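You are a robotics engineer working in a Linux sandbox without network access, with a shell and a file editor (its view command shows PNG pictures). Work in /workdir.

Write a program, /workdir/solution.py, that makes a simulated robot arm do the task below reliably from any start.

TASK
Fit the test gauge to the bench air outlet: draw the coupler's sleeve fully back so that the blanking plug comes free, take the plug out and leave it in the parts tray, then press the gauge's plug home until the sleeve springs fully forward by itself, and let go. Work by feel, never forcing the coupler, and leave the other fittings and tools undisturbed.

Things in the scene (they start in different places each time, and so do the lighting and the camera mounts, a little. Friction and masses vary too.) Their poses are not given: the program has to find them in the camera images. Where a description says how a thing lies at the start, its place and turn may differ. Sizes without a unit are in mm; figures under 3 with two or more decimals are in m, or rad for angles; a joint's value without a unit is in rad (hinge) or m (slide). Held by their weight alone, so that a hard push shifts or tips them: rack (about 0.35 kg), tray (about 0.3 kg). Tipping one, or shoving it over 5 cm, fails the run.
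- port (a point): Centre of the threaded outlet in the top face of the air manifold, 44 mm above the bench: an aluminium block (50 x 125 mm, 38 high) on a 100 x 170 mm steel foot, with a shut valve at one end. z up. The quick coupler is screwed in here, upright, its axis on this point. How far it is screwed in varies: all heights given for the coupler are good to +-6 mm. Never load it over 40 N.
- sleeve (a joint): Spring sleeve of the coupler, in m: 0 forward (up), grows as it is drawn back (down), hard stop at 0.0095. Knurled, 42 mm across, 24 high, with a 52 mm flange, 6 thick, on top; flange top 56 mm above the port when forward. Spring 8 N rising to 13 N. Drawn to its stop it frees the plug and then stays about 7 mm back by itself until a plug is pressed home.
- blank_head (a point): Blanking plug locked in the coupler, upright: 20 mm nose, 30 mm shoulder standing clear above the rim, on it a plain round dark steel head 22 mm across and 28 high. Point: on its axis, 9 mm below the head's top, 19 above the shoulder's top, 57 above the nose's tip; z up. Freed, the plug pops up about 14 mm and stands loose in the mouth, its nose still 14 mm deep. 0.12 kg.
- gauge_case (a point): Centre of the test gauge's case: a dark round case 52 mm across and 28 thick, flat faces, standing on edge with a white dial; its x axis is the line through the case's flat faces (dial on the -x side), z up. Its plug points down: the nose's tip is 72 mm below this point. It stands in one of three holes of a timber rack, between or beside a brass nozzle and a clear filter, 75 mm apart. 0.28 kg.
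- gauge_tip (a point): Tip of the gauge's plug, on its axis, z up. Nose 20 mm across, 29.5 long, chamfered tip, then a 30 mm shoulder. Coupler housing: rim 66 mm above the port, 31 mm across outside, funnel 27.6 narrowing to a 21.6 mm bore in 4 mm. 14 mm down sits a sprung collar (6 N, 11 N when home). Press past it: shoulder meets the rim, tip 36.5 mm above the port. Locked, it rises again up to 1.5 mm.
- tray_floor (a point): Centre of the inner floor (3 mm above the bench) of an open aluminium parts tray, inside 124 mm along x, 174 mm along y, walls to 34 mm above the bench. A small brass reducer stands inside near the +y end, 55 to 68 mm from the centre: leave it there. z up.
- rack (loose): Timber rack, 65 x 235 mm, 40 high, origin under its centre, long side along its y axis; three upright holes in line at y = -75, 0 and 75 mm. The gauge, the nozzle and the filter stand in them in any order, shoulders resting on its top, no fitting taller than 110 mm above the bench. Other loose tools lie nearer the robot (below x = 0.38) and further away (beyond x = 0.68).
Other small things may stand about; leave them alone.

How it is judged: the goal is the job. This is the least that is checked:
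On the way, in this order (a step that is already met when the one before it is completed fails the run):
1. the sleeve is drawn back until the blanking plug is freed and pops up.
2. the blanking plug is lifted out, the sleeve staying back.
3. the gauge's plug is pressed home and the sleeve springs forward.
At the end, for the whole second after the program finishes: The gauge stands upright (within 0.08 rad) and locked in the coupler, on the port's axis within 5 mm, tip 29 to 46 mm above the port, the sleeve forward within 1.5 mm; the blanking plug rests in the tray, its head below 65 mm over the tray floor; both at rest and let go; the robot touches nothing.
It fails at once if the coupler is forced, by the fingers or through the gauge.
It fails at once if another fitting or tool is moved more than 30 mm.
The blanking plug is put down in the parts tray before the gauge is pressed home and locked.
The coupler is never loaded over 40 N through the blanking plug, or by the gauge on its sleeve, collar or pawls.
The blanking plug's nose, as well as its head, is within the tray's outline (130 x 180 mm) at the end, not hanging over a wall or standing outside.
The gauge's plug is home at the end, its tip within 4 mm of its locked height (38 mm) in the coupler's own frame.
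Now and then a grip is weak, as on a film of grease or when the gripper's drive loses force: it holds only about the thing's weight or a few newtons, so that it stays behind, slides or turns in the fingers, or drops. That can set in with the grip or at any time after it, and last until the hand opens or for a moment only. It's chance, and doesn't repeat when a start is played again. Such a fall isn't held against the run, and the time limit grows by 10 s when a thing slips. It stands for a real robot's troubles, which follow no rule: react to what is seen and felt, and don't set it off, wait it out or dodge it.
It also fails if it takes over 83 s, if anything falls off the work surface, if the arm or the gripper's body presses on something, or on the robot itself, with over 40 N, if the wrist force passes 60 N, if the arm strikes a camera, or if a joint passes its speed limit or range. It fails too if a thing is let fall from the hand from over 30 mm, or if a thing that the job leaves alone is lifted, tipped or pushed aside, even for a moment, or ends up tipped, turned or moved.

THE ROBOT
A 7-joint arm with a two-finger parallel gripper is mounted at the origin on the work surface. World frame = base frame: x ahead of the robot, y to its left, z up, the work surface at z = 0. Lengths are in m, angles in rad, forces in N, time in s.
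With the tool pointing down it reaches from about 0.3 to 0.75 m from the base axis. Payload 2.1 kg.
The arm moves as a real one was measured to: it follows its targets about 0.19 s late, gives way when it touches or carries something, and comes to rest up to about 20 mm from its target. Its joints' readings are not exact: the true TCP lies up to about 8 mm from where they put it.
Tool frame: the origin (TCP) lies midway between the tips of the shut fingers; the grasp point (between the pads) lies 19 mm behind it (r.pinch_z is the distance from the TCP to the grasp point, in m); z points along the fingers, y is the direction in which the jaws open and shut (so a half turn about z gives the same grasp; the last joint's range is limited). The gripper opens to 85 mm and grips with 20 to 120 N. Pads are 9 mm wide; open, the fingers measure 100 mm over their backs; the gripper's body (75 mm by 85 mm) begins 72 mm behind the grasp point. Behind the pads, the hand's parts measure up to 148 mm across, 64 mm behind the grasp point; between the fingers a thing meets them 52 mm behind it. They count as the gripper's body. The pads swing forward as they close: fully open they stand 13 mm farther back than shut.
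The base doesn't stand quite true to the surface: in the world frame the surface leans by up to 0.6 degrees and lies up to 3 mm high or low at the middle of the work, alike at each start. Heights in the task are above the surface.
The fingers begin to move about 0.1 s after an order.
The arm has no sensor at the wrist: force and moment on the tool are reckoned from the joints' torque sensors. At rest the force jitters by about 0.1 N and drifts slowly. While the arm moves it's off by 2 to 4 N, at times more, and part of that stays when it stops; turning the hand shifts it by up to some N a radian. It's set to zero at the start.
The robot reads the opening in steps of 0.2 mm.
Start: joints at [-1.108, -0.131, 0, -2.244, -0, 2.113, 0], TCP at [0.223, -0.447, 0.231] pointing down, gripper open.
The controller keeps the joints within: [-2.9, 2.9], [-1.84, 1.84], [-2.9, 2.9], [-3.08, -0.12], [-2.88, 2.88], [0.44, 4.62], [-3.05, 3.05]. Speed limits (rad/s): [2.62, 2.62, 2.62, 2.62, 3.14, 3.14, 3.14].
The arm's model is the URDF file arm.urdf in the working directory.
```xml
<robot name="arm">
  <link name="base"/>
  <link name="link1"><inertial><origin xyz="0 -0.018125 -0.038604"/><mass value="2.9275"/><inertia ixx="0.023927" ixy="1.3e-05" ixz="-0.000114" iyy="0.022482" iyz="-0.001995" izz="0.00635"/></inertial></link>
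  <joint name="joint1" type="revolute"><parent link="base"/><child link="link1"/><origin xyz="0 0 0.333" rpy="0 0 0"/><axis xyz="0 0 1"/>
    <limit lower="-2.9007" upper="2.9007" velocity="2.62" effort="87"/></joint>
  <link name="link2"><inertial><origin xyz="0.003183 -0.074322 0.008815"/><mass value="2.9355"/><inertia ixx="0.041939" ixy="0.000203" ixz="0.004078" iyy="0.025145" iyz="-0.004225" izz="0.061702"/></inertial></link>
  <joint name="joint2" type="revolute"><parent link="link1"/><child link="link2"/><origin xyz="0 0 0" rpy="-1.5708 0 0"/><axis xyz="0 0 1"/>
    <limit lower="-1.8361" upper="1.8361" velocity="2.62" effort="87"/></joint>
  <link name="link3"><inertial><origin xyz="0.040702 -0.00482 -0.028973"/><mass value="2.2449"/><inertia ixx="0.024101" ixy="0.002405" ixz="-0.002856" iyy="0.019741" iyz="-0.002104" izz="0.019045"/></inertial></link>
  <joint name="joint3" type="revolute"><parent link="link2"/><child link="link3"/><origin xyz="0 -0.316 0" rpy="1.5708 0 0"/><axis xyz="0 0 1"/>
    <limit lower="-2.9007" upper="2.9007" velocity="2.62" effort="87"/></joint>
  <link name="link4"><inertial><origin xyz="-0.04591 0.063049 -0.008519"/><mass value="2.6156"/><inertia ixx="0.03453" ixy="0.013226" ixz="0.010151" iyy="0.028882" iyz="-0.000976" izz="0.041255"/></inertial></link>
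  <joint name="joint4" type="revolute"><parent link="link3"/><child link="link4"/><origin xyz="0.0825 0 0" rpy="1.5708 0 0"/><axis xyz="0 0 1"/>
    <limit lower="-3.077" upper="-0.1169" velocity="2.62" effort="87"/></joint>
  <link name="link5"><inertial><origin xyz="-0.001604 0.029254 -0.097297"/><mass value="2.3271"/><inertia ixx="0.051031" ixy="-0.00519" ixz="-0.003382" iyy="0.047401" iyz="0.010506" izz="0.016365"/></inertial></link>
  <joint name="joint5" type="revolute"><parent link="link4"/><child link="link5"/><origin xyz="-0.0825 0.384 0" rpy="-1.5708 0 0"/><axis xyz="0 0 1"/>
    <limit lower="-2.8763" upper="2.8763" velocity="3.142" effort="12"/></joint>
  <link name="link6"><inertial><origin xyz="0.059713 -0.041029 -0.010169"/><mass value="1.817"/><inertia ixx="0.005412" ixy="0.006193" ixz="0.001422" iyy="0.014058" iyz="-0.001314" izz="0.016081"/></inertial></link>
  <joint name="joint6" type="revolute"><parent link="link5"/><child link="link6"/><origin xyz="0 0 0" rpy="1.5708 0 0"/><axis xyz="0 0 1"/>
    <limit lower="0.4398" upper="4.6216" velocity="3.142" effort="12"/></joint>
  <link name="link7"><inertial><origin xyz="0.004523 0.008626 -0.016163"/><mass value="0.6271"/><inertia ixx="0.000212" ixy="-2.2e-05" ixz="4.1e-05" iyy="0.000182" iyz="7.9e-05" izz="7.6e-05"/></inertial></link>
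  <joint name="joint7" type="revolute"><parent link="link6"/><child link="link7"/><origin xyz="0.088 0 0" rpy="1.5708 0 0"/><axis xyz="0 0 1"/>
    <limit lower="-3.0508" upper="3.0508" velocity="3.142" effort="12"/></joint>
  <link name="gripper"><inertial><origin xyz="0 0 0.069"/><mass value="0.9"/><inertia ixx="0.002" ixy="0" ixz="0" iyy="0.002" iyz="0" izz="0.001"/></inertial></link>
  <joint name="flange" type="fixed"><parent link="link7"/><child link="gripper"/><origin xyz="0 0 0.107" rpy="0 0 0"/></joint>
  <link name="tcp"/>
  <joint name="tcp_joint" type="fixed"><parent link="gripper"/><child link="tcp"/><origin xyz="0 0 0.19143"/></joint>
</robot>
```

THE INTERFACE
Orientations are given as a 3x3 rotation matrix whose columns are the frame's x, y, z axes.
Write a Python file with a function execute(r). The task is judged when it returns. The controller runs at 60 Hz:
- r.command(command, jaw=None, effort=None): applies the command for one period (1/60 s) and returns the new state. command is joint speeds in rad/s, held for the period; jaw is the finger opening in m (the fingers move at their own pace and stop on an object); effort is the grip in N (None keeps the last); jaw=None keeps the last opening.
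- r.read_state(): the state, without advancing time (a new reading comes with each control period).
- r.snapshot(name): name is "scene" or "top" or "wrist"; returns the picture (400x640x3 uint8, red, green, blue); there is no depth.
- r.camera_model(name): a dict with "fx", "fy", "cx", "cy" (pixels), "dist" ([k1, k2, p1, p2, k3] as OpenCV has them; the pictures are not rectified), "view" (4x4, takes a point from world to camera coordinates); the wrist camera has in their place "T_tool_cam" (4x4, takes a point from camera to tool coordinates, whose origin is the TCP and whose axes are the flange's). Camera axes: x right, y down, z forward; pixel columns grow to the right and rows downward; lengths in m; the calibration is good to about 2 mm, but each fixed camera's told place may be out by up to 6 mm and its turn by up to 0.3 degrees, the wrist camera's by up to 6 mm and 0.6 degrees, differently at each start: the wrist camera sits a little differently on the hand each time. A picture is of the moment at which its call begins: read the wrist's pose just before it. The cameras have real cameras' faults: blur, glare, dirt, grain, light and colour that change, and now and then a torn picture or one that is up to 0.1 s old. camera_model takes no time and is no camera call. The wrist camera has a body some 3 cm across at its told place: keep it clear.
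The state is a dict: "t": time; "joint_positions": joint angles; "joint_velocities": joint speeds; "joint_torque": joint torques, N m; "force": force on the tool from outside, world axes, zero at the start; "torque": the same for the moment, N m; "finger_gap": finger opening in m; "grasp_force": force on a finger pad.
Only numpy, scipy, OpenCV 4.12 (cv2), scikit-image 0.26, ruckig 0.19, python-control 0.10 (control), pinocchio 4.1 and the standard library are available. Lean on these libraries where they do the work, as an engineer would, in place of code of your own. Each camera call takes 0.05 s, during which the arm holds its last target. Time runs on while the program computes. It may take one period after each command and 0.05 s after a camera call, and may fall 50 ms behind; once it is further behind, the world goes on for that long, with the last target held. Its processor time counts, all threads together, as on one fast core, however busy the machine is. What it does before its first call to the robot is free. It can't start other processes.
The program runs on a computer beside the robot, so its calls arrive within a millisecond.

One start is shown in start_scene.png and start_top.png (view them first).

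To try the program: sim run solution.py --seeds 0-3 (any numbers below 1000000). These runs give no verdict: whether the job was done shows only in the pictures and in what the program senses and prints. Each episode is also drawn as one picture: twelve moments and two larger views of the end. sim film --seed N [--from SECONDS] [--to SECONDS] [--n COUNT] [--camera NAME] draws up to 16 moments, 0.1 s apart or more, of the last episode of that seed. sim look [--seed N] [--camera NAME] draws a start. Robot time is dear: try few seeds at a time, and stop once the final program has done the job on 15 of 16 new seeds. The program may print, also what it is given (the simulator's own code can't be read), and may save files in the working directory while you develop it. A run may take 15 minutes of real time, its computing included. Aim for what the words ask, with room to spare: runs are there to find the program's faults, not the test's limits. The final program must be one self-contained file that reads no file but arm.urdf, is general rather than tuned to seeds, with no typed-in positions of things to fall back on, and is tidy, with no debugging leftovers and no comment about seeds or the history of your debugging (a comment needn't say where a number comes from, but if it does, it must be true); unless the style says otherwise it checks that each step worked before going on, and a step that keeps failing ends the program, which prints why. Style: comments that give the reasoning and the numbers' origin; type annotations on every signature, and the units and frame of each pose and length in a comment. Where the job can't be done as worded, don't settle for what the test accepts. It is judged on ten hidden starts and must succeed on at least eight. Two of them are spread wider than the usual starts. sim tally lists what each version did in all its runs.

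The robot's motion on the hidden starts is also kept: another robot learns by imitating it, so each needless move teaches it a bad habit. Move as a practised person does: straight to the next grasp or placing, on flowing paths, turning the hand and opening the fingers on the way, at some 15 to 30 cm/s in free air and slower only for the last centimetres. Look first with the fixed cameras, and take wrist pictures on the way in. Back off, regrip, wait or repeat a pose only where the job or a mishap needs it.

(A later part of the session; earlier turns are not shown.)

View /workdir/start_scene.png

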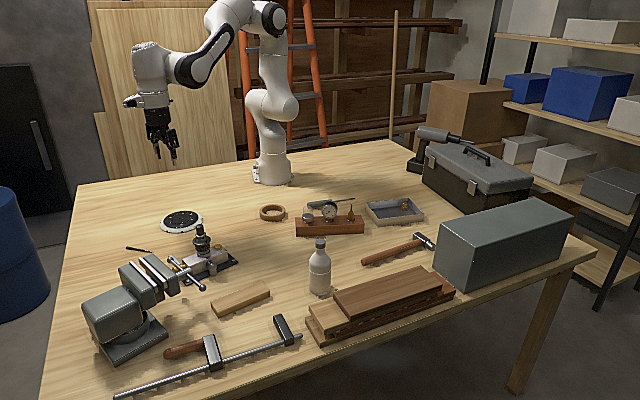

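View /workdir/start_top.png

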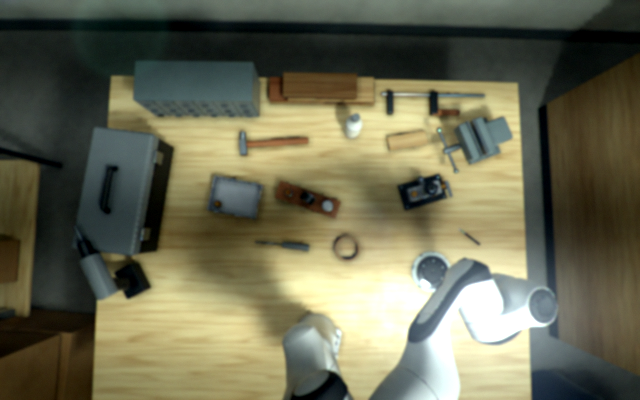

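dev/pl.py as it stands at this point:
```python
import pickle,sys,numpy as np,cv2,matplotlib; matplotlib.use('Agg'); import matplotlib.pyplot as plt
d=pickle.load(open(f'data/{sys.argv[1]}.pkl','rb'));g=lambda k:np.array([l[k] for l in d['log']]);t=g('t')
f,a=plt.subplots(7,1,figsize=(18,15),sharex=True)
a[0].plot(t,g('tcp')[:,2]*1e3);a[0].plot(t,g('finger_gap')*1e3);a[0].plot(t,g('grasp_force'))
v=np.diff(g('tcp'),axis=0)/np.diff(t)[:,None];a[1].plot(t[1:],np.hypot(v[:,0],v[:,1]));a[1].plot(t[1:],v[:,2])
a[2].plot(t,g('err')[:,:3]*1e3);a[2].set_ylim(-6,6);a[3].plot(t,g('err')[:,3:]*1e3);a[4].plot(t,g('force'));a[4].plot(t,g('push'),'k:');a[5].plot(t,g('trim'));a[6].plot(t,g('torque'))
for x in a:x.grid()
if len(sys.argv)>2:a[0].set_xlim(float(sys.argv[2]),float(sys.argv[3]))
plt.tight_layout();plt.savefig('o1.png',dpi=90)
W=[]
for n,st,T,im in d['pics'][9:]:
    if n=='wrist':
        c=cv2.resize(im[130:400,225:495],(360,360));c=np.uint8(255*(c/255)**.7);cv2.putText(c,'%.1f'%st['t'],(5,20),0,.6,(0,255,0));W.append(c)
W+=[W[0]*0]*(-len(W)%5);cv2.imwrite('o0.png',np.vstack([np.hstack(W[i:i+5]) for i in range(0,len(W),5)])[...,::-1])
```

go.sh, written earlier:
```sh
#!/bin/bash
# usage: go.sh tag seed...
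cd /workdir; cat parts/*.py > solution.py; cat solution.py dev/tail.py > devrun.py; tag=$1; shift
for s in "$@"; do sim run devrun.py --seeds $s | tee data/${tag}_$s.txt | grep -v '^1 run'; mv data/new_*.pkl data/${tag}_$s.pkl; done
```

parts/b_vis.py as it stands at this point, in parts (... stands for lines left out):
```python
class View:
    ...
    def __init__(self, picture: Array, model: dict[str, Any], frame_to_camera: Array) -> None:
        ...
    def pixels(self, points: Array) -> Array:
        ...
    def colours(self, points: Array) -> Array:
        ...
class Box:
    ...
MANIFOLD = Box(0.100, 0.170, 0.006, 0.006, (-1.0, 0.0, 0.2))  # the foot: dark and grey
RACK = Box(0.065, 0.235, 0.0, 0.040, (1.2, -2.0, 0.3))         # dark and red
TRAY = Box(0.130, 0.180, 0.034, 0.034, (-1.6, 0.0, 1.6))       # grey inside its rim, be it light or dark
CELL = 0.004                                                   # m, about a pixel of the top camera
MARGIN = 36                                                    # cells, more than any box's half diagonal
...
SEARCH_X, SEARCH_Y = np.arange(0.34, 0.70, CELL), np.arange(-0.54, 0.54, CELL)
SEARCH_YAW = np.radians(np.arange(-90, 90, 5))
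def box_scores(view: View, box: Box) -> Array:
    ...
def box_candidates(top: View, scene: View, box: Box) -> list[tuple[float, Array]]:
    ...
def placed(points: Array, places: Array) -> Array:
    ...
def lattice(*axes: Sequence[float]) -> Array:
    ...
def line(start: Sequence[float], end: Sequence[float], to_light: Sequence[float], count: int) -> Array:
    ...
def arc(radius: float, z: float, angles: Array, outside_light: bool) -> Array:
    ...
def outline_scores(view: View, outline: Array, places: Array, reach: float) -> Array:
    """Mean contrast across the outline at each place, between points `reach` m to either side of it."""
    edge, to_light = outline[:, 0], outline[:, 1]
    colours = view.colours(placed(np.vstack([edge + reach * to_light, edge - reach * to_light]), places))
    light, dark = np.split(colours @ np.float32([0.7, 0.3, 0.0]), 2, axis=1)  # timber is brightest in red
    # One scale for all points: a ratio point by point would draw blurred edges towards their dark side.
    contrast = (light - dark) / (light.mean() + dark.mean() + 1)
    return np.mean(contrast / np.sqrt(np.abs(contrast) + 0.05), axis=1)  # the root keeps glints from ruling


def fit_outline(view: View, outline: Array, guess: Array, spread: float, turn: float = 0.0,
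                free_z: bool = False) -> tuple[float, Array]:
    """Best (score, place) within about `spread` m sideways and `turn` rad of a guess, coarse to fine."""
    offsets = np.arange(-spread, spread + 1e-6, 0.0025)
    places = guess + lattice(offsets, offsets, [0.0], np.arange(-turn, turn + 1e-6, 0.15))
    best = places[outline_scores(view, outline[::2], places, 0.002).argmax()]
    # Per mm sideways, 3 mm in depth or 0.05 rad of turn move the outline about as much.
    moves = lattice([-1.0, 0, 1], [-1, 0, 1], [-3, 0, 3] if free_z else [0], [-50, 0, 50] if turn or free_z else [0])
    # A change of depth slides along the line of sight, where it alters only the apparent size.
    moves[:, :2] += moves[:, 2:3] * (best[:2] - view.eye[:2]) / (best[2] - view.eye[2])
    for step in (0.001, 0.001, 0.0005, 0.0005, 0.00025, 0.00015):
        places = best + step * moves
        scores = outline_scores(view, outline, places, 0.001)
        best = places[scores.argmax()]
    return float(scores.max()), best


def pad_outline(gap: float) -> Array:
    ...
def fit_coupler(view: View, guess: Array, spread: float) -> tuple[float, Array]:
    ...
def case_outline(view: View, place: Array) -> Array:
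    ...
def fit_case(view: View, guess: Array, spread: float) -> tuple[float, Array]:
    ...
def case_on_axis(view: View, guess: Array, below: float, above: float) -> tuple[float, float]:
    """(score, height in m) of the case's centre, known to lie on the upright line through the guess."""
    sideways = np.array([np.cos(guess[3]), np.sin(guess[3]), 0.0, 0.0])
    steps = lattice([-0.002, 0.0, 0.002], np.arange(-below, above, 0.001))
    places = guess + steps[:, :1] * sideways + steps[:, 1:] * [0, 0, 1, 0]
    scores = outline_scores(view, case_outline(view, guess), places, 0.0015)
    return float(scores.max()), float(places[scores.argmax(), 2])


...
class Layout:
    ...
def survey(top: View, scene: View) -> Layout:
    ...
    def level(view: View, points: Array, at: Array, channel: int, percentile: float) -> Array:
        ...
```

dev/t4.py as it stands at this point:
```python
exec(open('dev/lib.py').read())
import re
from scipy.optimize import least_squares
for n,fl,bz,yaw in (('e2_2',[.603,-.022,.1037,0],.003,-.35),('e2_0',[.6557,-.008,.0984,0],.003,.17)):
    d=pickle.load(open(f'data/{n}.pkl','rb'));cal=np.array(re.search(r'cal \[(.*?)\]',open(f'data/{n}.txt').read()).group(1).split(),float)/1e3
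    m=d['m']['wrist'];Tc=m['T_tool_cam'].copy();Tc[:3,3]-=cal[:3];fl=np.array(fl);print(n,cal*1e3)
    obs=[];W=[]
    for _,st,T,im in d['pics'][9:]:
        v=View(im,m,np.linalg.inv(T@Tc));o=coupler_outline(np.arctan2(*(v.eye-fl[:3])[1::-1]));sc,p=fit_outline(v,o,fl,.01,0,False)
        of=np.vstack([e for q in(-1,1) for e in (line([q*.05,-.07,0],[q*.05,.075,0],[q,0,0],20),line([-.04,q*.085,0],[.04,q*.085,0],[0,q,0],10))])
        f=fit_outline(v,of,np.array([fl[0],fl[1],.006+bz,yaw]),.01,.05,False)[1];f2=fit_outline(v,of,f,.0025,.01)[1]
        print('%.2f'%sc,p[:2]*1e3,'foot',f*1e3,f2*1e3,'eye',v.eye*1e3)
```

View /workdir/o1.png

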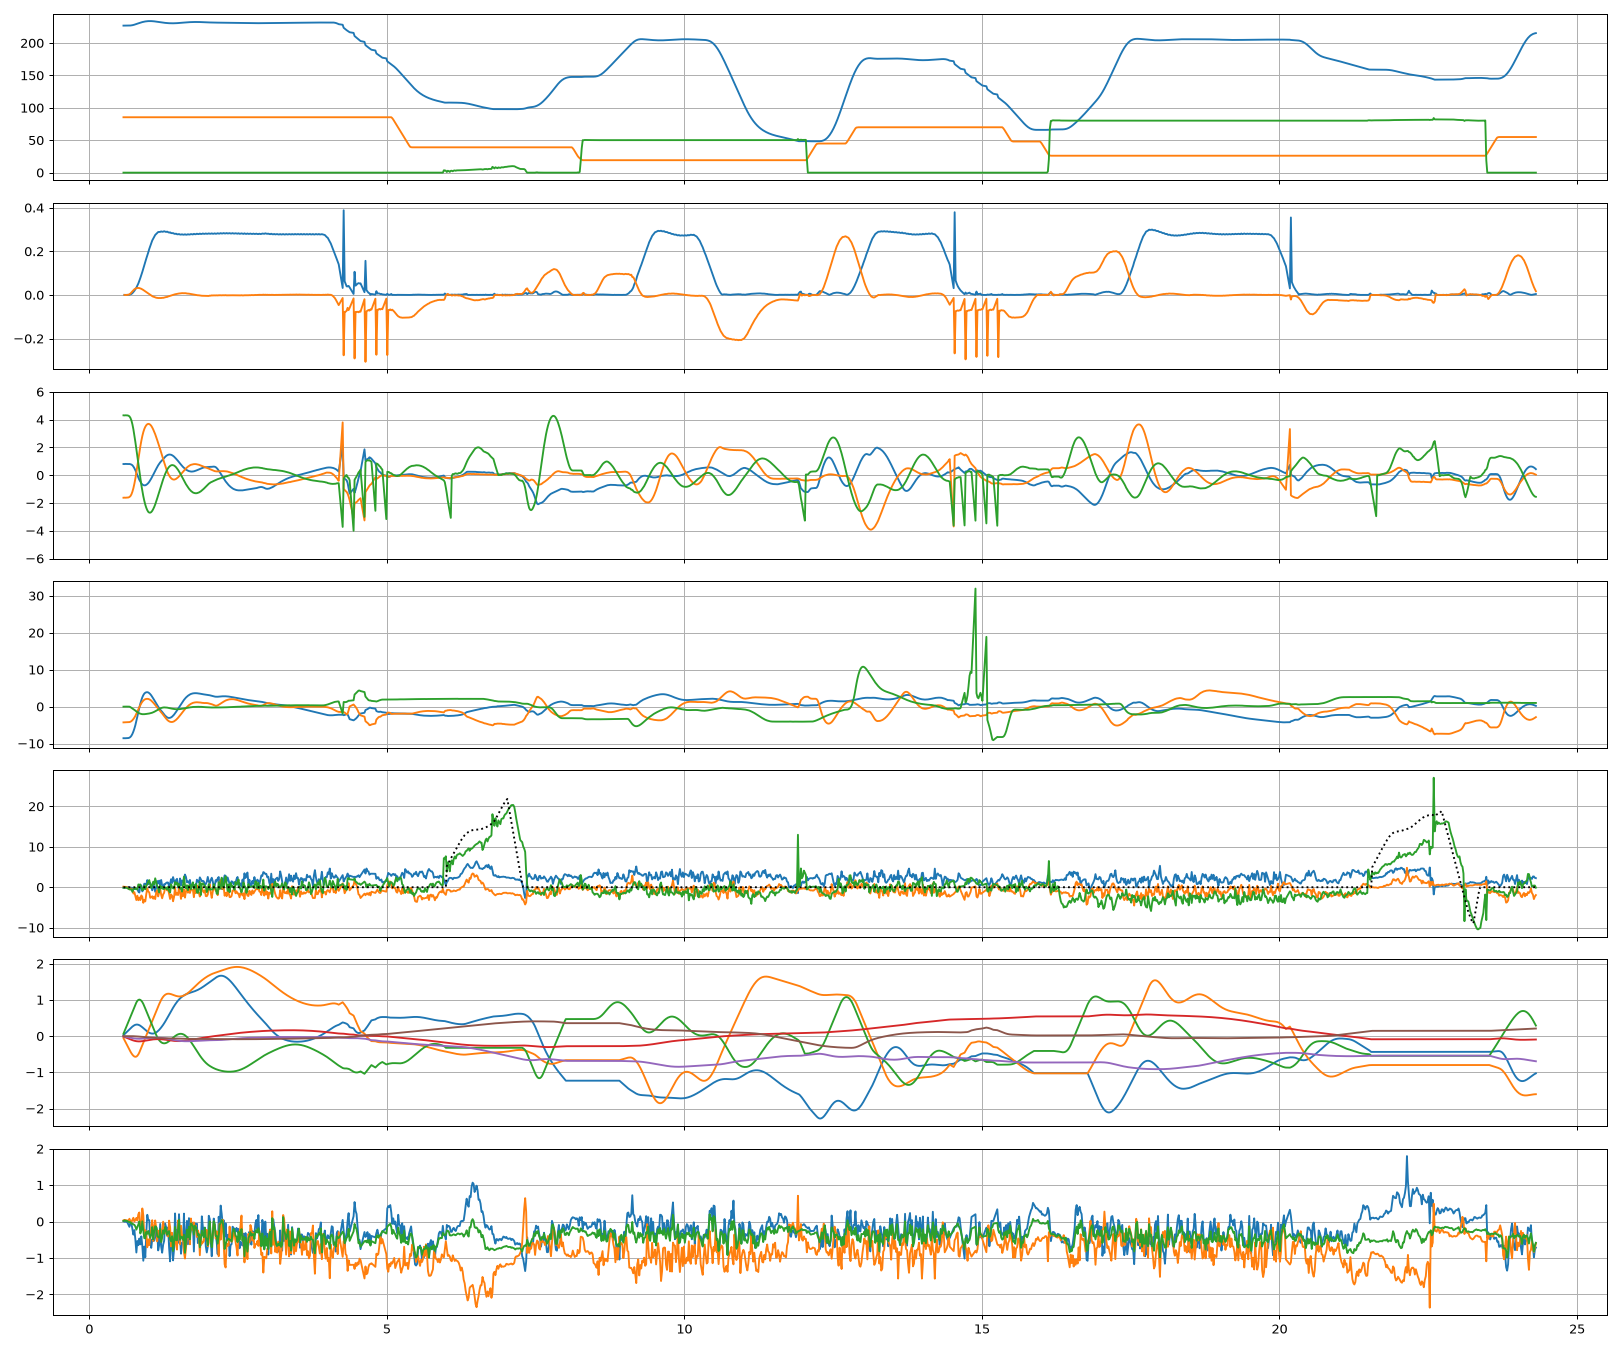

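```bash
cd /workdir; cat > dev/ev.py <<'E'
import pickle,sys,numpy as np
for n in sys.argv[1:]:
    d=pickle.load(open(n,'rb'));L=d['log'];w=[l for i,l in enumerate(L) if i>12 and all(x['jaw']==0 for x in L[i-8:i+1]) and l['grasp_force']<42+25*(l['finger_gap']>.024)]
    if w: print(n,'weak %.1f-%.1f'%(w[0]['t'],w[-1]['t']),'force',np.median([l['grasp_force'] for l in w]).round(1),'gap',round(w[0]['finger_gap']*1e3,1),round(w[-1]['finger_gap']*1e3,1))
E
time ./go.sh b 100 101 102 103 104 105 106 107 108 109 | grep -v " see \| cal \|printed\|drawn,\|flange"; python dev/ev.py data/b_*.pkl; grep -h " see " data/b_*.txt | awk '{print $4}' | sort | head -8
```

```text
seed 100: ran (7.93 s, 0.25 s of it while the program computed)
  peaks (forces smoothed over 0.04 s; joint_speed as a share of its limit): {'wrist_N': 1.36, 'joint_speed': 0.33}
      4.3 s  the sleeve wasn't reached: looking again
      5.2 s  the sleeve wasn't reached: looking again
      6.0 s  the sleeve wasn't reached: looking again
    Stopped: the sleeve could not be drawn back
seed 101: ran (24.6 s, 0.17 s of it while the program computed)
  peaks (forces smoothed over 0.04 s; joint_speed as a share of its limit): {'wrist_N': 19.2, 'joint_speed': 0.33}
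      6.1 s  sleeve drawn back 9.5 mm to its stop
      8.1 s  grip 19.2 50.1 tcp [452.2  14.3 142.2] togo 0.8
     11.8 s  felt 5.3 grasp 50.8
     12.0 s  blanking plug left in the tray
     16.7 s  grip 26.1 79.7 tcp [ 614.4 -202.5   69.1] togo 1.1
     18.9 s  case 0.59 -3.0
     20.4 s  contact depth 11.3 togo 0.2 [-3.2  1.2  0.8]
     21.6 s  home depth 26.5 [-0.2  0.1] [-2.4  2.1 16.7]
     22.2 s  tug -4.8 2.3
     23.2 s  case 0.47 4.0
     23.2 s  gauge locked in the coupler
seed 102: ran (24.47 s, 0.3 s of it while the program computed)
  peaks (forces smoothed over 0.04 s; joint_speed as a share of its limit): {'wrist_N': 19.14, 'joint_speed': 0.32}
      6.1 s  sleeve drawn back 10.2 mm to its stop
      7.5 s  grip 19.2 50.6 tcp [ 612.3 -284.4  146. ] togo 1.3
     12.4 s  felt 5.3 grasp 50.7
     12.6 s  blanking plug left in the tray
     16.0 s  grip 26.1 81.2 tcp [518.2 142.1  68.8] togo 0.9
     18.9 s  case 0.41 3.0
     20.4 s  contact depth 13.4 togo 1.6 [-0.6 -2.2  1.7]
     21.5 s  home depth 27.7 [-0.6 -1.9] [-0.  -1.1 15.2]
     22.1 s  tug -4.8 2.5
     23.1 s  case 0.39 -1.0
     23.1 s  gauge locked in the coupler
seed 103: ran (24.86 s, 0.11 s of it while the program computed)
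  peaks (forces smoothed over 0.04 s; joint_speed as a share of its limit): {'wrist_N': 19.9, 'joint_speed': 0.3}
      7.2 s  sleeve drawn back 9.8 mm to its stop
      8.3 s  grip 19.2 50.3 tcp [516.7 256.5 137.7] togo 0.9
     11.5 s  felt 2.6 grasp 52.2
     11.7 s  blanking plug left in the tray
     15.6 s  grip 26.3 80.3 tcp [ 453.  -317.2   66.3] togo 0.8
     19.0 s  case 0.53 -4.0
     20.7 s  contact depth 13.7 togo 0.1 [-1.6 -1.6  0.7]
     21.9 s  home depth 28.9 [-1.  -0.4] [-3.  -3.7 15.4]
     22.5 s  tug -4.7 2.3
     23.5 s  case 0.43 1.0
     23.5 s  gauge locked in the coupler
seed 104: ran (24.01 s, 0.34 s of it while the program computed)
  peaks (forces smoothed over 0.04 s; joint_speed as a share of its limit): {'wrist_N': 20.31, 'joint_speed': 0.27}
      5.6 s  sleeve drawn back 9.9 mm to its stop
      6.7 s  grip 19.2 50.4 tcp [ 483.1 -351.8  138. ] togo 1.1
     10.7 s  felt 2.8 grasp 50.4
     10.8 s  blanking plug left in the tray
     14.4 s  grip 26.3 80.8 tcp [547.6 297.9  66.6] togo 0.9
     18.1 s  case 0.55 -3.0
     19.8 s  contact depth 16.4 togo 1.4 [ 0.6 -3.1  1. ]
     21.0 s  home depth 31.4 [ 0.4 -1.1] [-0.1 -2.2 16. ]
     21.5 s  tug -4.2 2.4
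     22.6 s  case 0.38 0.0
     22.6 s  gauge locked in the coupler
seed 105: ran (26.55 s, 0.27 s of it while the program computed)
  peaks (forces smoothed over 0.04 s; joint_speed as a share of its limit): {'wrist_N': 22.77, 'joint_speed': 0.35}
      7.2 s  sleeve drawn back 9.8 mm to its stop
      9.0 s  grip 19.2 50.3 tcp [423.9 260.1 143. ] togo 0.8
     14.0 s  felt 2.0 grasp 50.7
     14.2 s  blanking plug left in the tray
     18.2 s  grip 26.3 80.2 tcp [593.8 -57.5  65.7] togo 0.8
     20.8 s  case 0.38 3.0
     22.4 s  contact depth 15.0 togo 1.2 [2.3 1.3 0.8]
     23.6 s  home depth 29.8 [-0.1  1.4] [ 0.9 -0.9 16.9]
     24.1 s  tug -4.2 2.2
     25.2 s  case 0.43 -1.0
     25.2 s  gauge locked in the coupler
seed 106: ran (24.51 s, 0.39 s of it while the program computed)
  peaks (forces smoothed over 0.04 s; joint_speed as a share of its limit): {'wrist_N': 18.16, 'joint_speed': 0.35}
      7.5 s  sleeve drawn back 9.9 mm to its stop
      8.8 s  grip 19.2 50.7 tcp [632.2 262.5 136.8] togo 1.1
     12.1 s  felt 2.5 grasp 52.7
     12.2 s  blanking plug left in the tray
     15.7 s  grip 26.3 79.9 tcp [ 571.6 -198.3   66.4] togo 1.1
     18.7 s  case 0.48 1.0
     20.4 s  contact depth 13.8 togo 0.8 [0.8 0.3 2.4]
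     21.6 s  home depth 29.3 [0.1 0.4] [ 2.2  0.9 16.5]
     22.1 s  tug -4.6 2.6
     23.2 s  case 0.39 4.0
     23.2 s  gauge locked in the coupler
seed 107: ran (23.97 s, 0.24 s of it while the program computed)
  peaks (forces smoothed over 0.04 s; joint_speed as a share of its limit): {'wrist_N': 18.59, 'joint_speed': 0.31}
      6.0 s  sleeve drawn back 9.7 mm to its stop
      7.1 s  grip 19.2 50.1 tcp [457.8  39.8 147.6] togo 0.9
     10.8 s  felt 4.7 grasp 19.2
     11.0 s  blanking plug left in the tray
     15.9 s  grip 26.1 79.6 tcp [ 441.9 -258.5   68.5] togo 1.1
     18.3 s  case 0.50 -1.0
     19.8 s  contact depth 11.6 togo 1.0 [1.8 1.2 1.9]
     21.0 s  home depth 26.9 [-0.2  0.2] [ 3.4  3.6 17.3]
     21.6 s  tug -4.5 2.2
     22.6 s  case 0.44 6.0
     22.6 s  gauge locked in the coupler
seed 108: ran (23.57 s, 0.31 s of it while the program computed)
  peaks (forces smoothed over 0.04 s; joint_speed as a share of its limit): {'wrist_N': 19.02, 'joint_speed': 0.24}
      6.3 s  sleeve drawn back 9.5 mm to its stop
      7.4 s  grip 19.2 49.9 tcp [489.2 -48.8 137. ] togo 1.1
     11.0 s  felt 4.4 grasp 49.8
     11.1 s  blanking plug left in the tray
     15.6 s  grip 26.1 79.9 tcp [ 457.1 -258.6   68.1] togo 1.0
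     17.7 s  case 0.45 3.0
     19.3 s  contact depth 12.1 togo 0.4 [-1.8 -2.9  0.4]
     20.5 s  home depth 27.1 [-1.4 -1. ] [-0.9 -2.8 16.8]
     21.1 s  tug -4.5 2.2
     22.2 s  case 0.53 2.0
     22.2 s  gauge locked in the coupler
seed 109: ran (25.5 s, 0.48 s of it while the program computed)
  peaks (forces smoothed over 0.04 s; joint_speed as a share of its limit): {'wrist_N': 17.98, 'joint_speed': 0.36}
      7.3 s  sleeve drawn back 10.0 mm to its stop
      8.4 s  grip 19.2 50.3 tcp [619.  313.3 149.4] togo 1.0
     12.4 s  felt 1.9 grasp 51.9
     12.6 s  blanking plug left in the tray
     16.1 s  grip 26.3 80.4 tcp [ 531.3 -356.7   65.8] togo 1.1
     19.9 s  case 0.53 0.0
     21.4 s  contact depth 14.4 togo 0.1 [-2.5  1.1  1. ]
     22.6 s  home depth 29.7 [-0.9  0.5] [-1.   0.1 15.9]
     23.1 s  tug -4.6 2.5
     24.1 s  case 0.47 4.0
     24.1 s  gauge locked in the coupler
data/b_107.pkl weak 8.3-10.8 force 19.2 gap 20.7 20.9
0.13
0.13
0.13
0.13
0.13
0.15
0.20
0.21

real	15m18.711s
user	0m0.459s
sys	0m0.203s
```

```bash
cd /workdir; cat data/b_100.txt; grep " see " data/b_10[1-9].txt | awk '{print $1,$5}' | sort -k2 | head -12; grep " see " data/b_101.txt data/b_105.txt; python dev/pl.py b_100; python - <<'E'
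import pickle,cv2,numpy as np
d=pickle.load(open('data/b_100.pkl','rb'));P=d['pics']
cv2.imwrite('o1.png',np.vstack([np.hstack([P[0][3],P[3][3]]),np.hstack([P[7][3],P[10][3]])])[...,::-1])
E
```

View /workdir/o1.png

```text
seed 100: ran (7.93 s, 0.25 s of it while the program computed)
  peaks (forces smoothed over 0.04 s; joint_speed as a share of its limit): {'wrist_N': 1.36, 'joint_speed': 0.33}
  printed:
      0.0 s  cal [ 5.1 -0.7 -0.8]
      4.1 s  see 0.15 [564.  336.4 100.    0. ] tcp [551.8 327.1 228. ]
      4.3 s  see 0.13 [563.4 336.1 100.    0. ] tcp [556.6 337.5 215.2]
      4.3 s  the sleeve wasn't reached: looking again
      5.0 s  see 0.13 [563.1 336.5 100.    0. ] tcp [556.3 337.2 218.8]
      5.2 s  see 0.13 [563.3 336.4 100.    0. ] tcp [556.6 336.7 218.6]
      5.2 s  the sleeve wasn't reached: looking again
      5.8 s  see 0.13 [563.5 336.3 100.    0. ] tcp [556.5 336.2 217.8]
      6.0 s  see 0.13 [563.4 336.2 100.    0. ] tcp [556.6 336.3 217.5]
      6.0 s  the sleeve wasn't reached: looking again
    Stopped: the sleeve could not be drawn back
seed 100 drawn, picture: /workdir/pics/film_36_100.png
1 run
data/b_104.txt: 0.20
data/b_104.txt: 0.21
data/b_104.txt: 0.21
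data/b_104.txt: 0.22
data/b_105.txt: 0.22
data/b_102.txt: 0.24
data/b_102.txt: 0.24
data/b_102.txt: 0.24
data/b_104.txt: 0.24
data/b_105.txt: 0.24
data/b_105.txt: 0.24
data/b_102.txt: 0.25
data/b_101.txt:      2.8 s  see 0.34 [452.   12.8 100.    0. ] tcp [448.5   8.3 227.1]
data/b_101.txt:      3.0 s  see 0.36 [452.4  12.9 100.    0. ] tcp [453.3  18.1 214.5]
data/b_101.txt:      3.2 s  see 0.38 [452.1  13.5 100.    0. ] tcp [453.1  15.2 201.8]
data/b_101.txt:      3.4 s  see 0.38 [452.1  13.8 100.    0. ] tcp [452.4  15.  189.2]
data/b_101.txt:      3.5 s  see 0.40 [451.8  14.8 100.    0. ] tcp [452.1  15.  176.6]
data/b_101.txt:     14.9 s  see 0.38 [ 614.1 -202.6   87.8  529.3] tcp [ 619.3 -186.9  170.4]
data/b_101.txt:     15.1 s  see 0.39 [ 613.8 -202.7   87.8  521.8] tcp [ 620.9 -197.1  158.1]
data/b_101.txt:     15.3 s  see 0.38 [ 613.8 -202.2   87.8  521.8] tcp [ 618.7 -196.8  145. ]
data/b_101.txt:     15.5 s  see 0.39 [ 613.6 -201.9   87.8  521.8] tcp [ 616.6 -197.9  131.9]
data/b_101.txt:     15.7 s  see 0.40 [ 613.2 -201.6   87.8  521.8] tcp [ 614.8 -200.5  119.1]
data/b_105.txt:      3.8 s  see 0.22 [423.5 258.  100.    0. ] tcp [425.5 264.3 226.3]
data/b_105.txt:      4.0 s  see 0.24 [423.6 258.  100.    0. ] tcp [428.1 273.6 214.4]
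data/b_105.txt:      4.1 s  see 0.24 [423.5 258.4 100.    0. ] tcp [425.3 265.6 201.3]
data/b_105.txt:      4.3 s  see 0.25 [423.3 259.3 100.    0. ] tcp [422.4 258.7 187.7]
data/b_105.txt:      4.5 s  see 0.25 [423.3 258.6 100.    0. ] tcp [422.4 258.6 175.7]
data/b_105.txt:     16.4 s  see 0.33 [ 592.5  -58.9   84.5 -356.8] tcp [590.8 -61.1 171.7]
data/b_105.txt:     16.6 s  see 0.34 [ 592.9  -58.9   84.5 -344.3] tcp [592.  -50.7 160.4]
data/b_105.txt:     16.8 s  see 0.35 [ 592.9  -58.4   84.5 -349.3] tcp [591.9 -53.4 147.2]
data/b_105.txt:     17.0 s  see 0.36 [ 593.1  -57.9   84.5 -356.8] tcp [591.9 -56.  133.5]
data/b_105.txt:     17.2 s  see 0.37 [ 593.1  -57.5   84.5 -356.8] tcp [592.6 -57.4 120.3]
```

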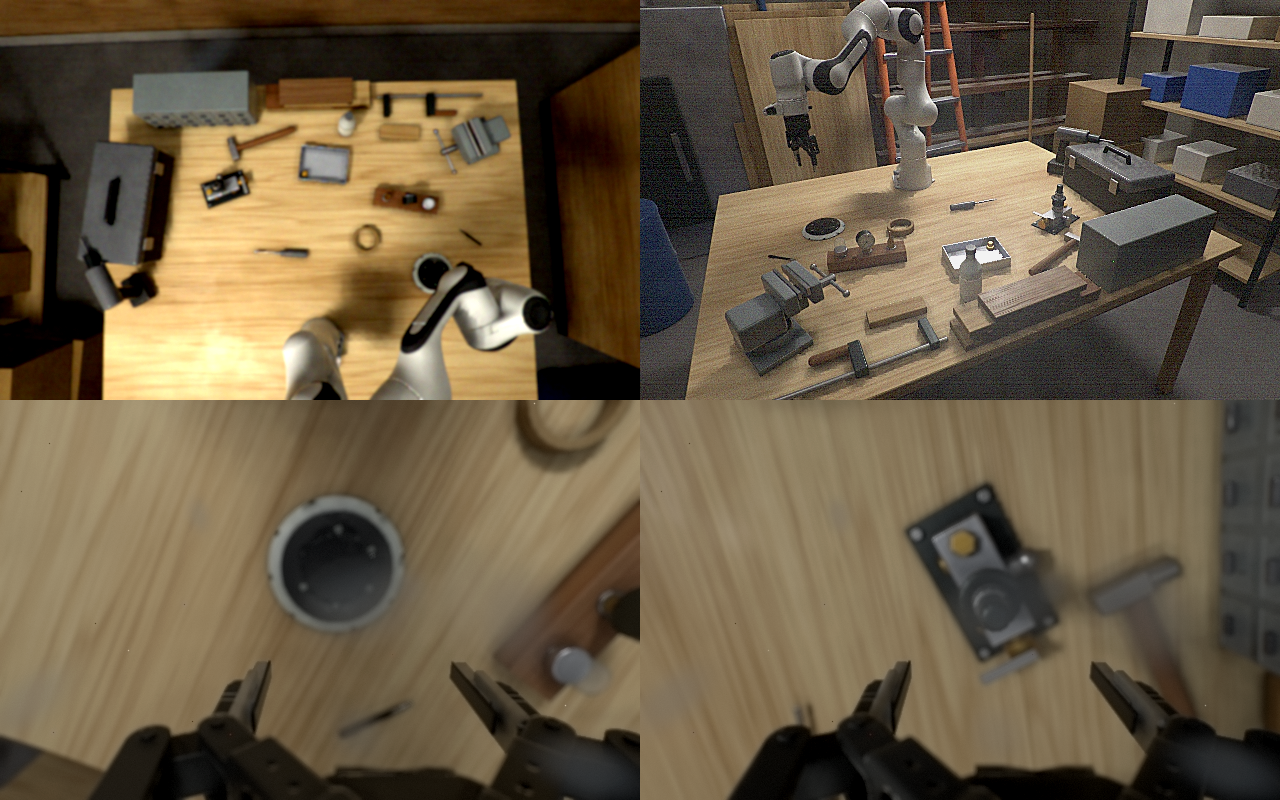

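```bash
cd /workdir; python - <<'E'
s=open('parts/b_vis.py').read()
s=s.replace('''def fit_outline(''','''def agreement(view: View, outline: Array, place: Array) -> float:
    """Share (-1 to 1) of the outline along which the picture has an edge of that direction, however faint."""
    edge, to_light = outline[:, 0], outline[:, 1]
    pixels = view.pixels(placed(edge, place))[0]
    across = view.pixels(placed(edge + 0.001 * to_light, place))[0] - pixels
    across /= np.linalg.norm(across, axis=1, keepdims=True)
    along = across[:, ::-1] * np.float32([-1, 1])
    probes = pixels + 2 * np.stack([across, -across, along, -along])
    grey = cv2.remap(view.picture, probes, None, cv2.INTER_LINEAR, borderMode=cv2.BORDER_REPLICATE) @ GREY
    step, drift = grey[0] - grey[1], grey[2] - grey[3]
    return float(np.mean(step * np.abs(step) / (step**2 + 3 * drift**2 + 4)))  # 4: grain of two grey levels


def fit_outline(''',1)
s=s.replace("colours @ np.float32([0.7, 0.3, 0.0]), 2, axis=1)  # timber is brightest in red","colours @ GREY, 2, axis=1)")
s=s.replace("def line(","GREY = np.float32([0.7, 0.3, 0.0])  # weights of red, green, blue: timber is brightest in red\n\n\ndef line(")
s=s.replace('''        scores = outline_scores(view, outline, places, 0.001)
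        best = places[scores.argmax()]
    return float(scores.max()), best''','''        best = places[outline_scores(view, outline, places, 0.001).argmax()]
    return agreement(view, outline, best), best''')
s=s.replace('''    scores = outline_scores(view, case_outline(view, guess), places, 0.0015)
    return float(scores.max()), float(places[scores.argmax(), 2])''','''    outline = case_outline(view, guess)
    best = places[outline_scores(view, outline, places, 0.0015).argmax()]
    return agreement(view, outline, best), float(best[2])''')
open('parts/b_vis.py','w').write(s)
E
cat > dev/t7.py <<'E'
exec(open('dev/lib.py').read())
import re
num=lambda s:np.array(s.split(),float)/1e3
for f in sorted(glob.glob('data/b_*.pkl')):
    d=pickle.load(open(f,'rb'));tx=open(f[:-3]+'txt').read();m=d['m']['wrist'];Tc=m['T_tool_cam'].copy()
    pad=fit_outline(View(d['pics'][7][3],m,np.linalg.inv(Tc)),pad_outline(.0855),np.zeros(4),.01,free_z=True);Tc[:3,3]-=pad[1][:3]
    S=[num(x) for x in re.findall(r'see \S+ \[(.*?)\]',tx)];C=[];G=[];FC=[];FG=[];H=[]
    for p,(_,st,T,im) in zip(S,d['pics'][9:]):
        v=View(im,m,np.linalg.inv(T@Tc))
        if p[3]==0:
            C.append(fit_coupler(v,p,.025)[0]);FC+=[fit_coupler(v,p+[x,y,0,0],.025)[0] for x,y in((.05,0),(0,.05),(-.05,0))]
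        else:
            G.append(fit_case(v,p+[0,0,0,.3],.025)[0]);FG+=[fit_case(v,p+[-np.sin(p[3])*k,np.cos(p[3])*k,0,0],.025)[0] for k in(.075,-.075)]
    print(f,'pad %.2f'%pad[0],'coupler',np.array(C),'false %.2f'%max(FC),'case',np.array(G),'false %.2f'%max(FG+[0]))
d=pickle.load(open('data/a_8.pkl','rb'));m=d['m']['wrist']
print([round(fit_case(View(im,m,np.linalg.inv(T@m['T_tool_cam'])),np.array([.402,.444,.085,.17]),.025)[0],2) for _,st,T,im in d['pics'][15:20]])
E
python dev/t7.py
```

```text
data/b_100.pkl pad 0.72 coupler [0.42 0.46 0.44 0.45 0.45 0.46] false 0.29 case [] false 0.00
data/b_101.pkl pad 0.74 coupler [0.64 0.68 0.69 0.71 0.69] false 0.32 case [0.84 0.84 0.83 0.82 0.77] false 0.49
data/b_102.pkl pad 0.74 coupler [0.53 0.57 0.53 0.53 0.54] false 0.26 case [0.73 0.76 0.78 0.81 0.79] false 0.45
data/b_103.pkl pad 0.69 coupler [0.63 0.6  0.63 0.64 0.64] false 0.28 case [0.82 0.82 0.83 0.83 0.84] false 0.43
data/b_104.pkl pad 0.74 coupler [0.48 0.36 0.39 0.43 0.42] false 0.24 case [0.75 0.78 0.79 0.81 0.8 ] false 0.47
data/b_105.pkl pad 0.76 coupler [0.5  0.5  0.52 0.55 0.46] false 0.28 case [0.73 0.71 0.75 0.76 0.8 ] false 0.63
data/b_106.pkl pad 0.72 coupler [0.7  0.73 0.74 0.71 0.72] false 0.26 case [0.74 0.75 0.77 0.79 0.82] false 0.53
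data/b_107.pkl pad 0.72 coupler [0.84 0.82 0.84 0.83 0.85] false 0.23 case [0.85 0.86 0.86 0.87 0.86] false 0.54
data/b_108.pkl pad 0.74 coupler [0.51 0.52 0.49 0.52 0.55] false 0.32 case [0.78 0.8  0.81 0.76 0.8 ] false 0.46
data/b_109.pkl pad 0.76 coupler [0.52 0.58 0.53 0.53 0.47] false 0.32 case [0.73 0.76 0.76 0.79 0.81] false 0.55
data/b_5.pkl pad 0.72 coupler [0.67 0.66 0.68 0.69 0.68] false 0.26 case [0.82 0.84 0.84 0.83 0.83] false 0.44
data/b_8.pkl pad 0.73 coupler [0.66 0.63 0.69 0.75 0.73] false 0.22 case [0.83 0.82 0.82 0.82 0.86] false 0.53
[0.37, 0.33, 0.33, 0.36, 0.34]
```

```bash
cd /workdir; cat > dev/t8.py <<'E'
exec(open('dev/lib.py').read())
import re
num=lambda s:np.array(s.split(),float)/1e3
W=[];fo=fit_outline
def fit_outline(v,o,g,*a,**k):
    r=fo(v,o,g,*a,**k)
    if not k: W.append(draw(v,o,r[1],w=100,h=100,k=4))
    return r
for n in sys.argv[1:]:
    f=f'data/{n}.pkl';d=pickle.load(open(f,'rb'));tx=open(f[:-3]+'txt').read();m=d['m']['wrist'];Tc=m['T_tool_cam'].copy();Tc[:3,3]-=num(re.search(r'cal \[(.*?)\]',tx).group(1))
    S=[num(x) for x in re.findall(r'see \S+ \[(.*?)\]',tx)]
    for i in (1,4,5,-1):
        _,st,T,im=d['pics'][9+i%len(S)];v=View(im,m,np.linalg.inv(T@Tc));p=S[i];(fit_coupler if p[3]==0 else fit_case)(v,p,.01)
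sheet(W,4,'o0.png')
E
python dev/t8.py b_100 b_104 b_105 b_102
```

View /workdir/o0.png

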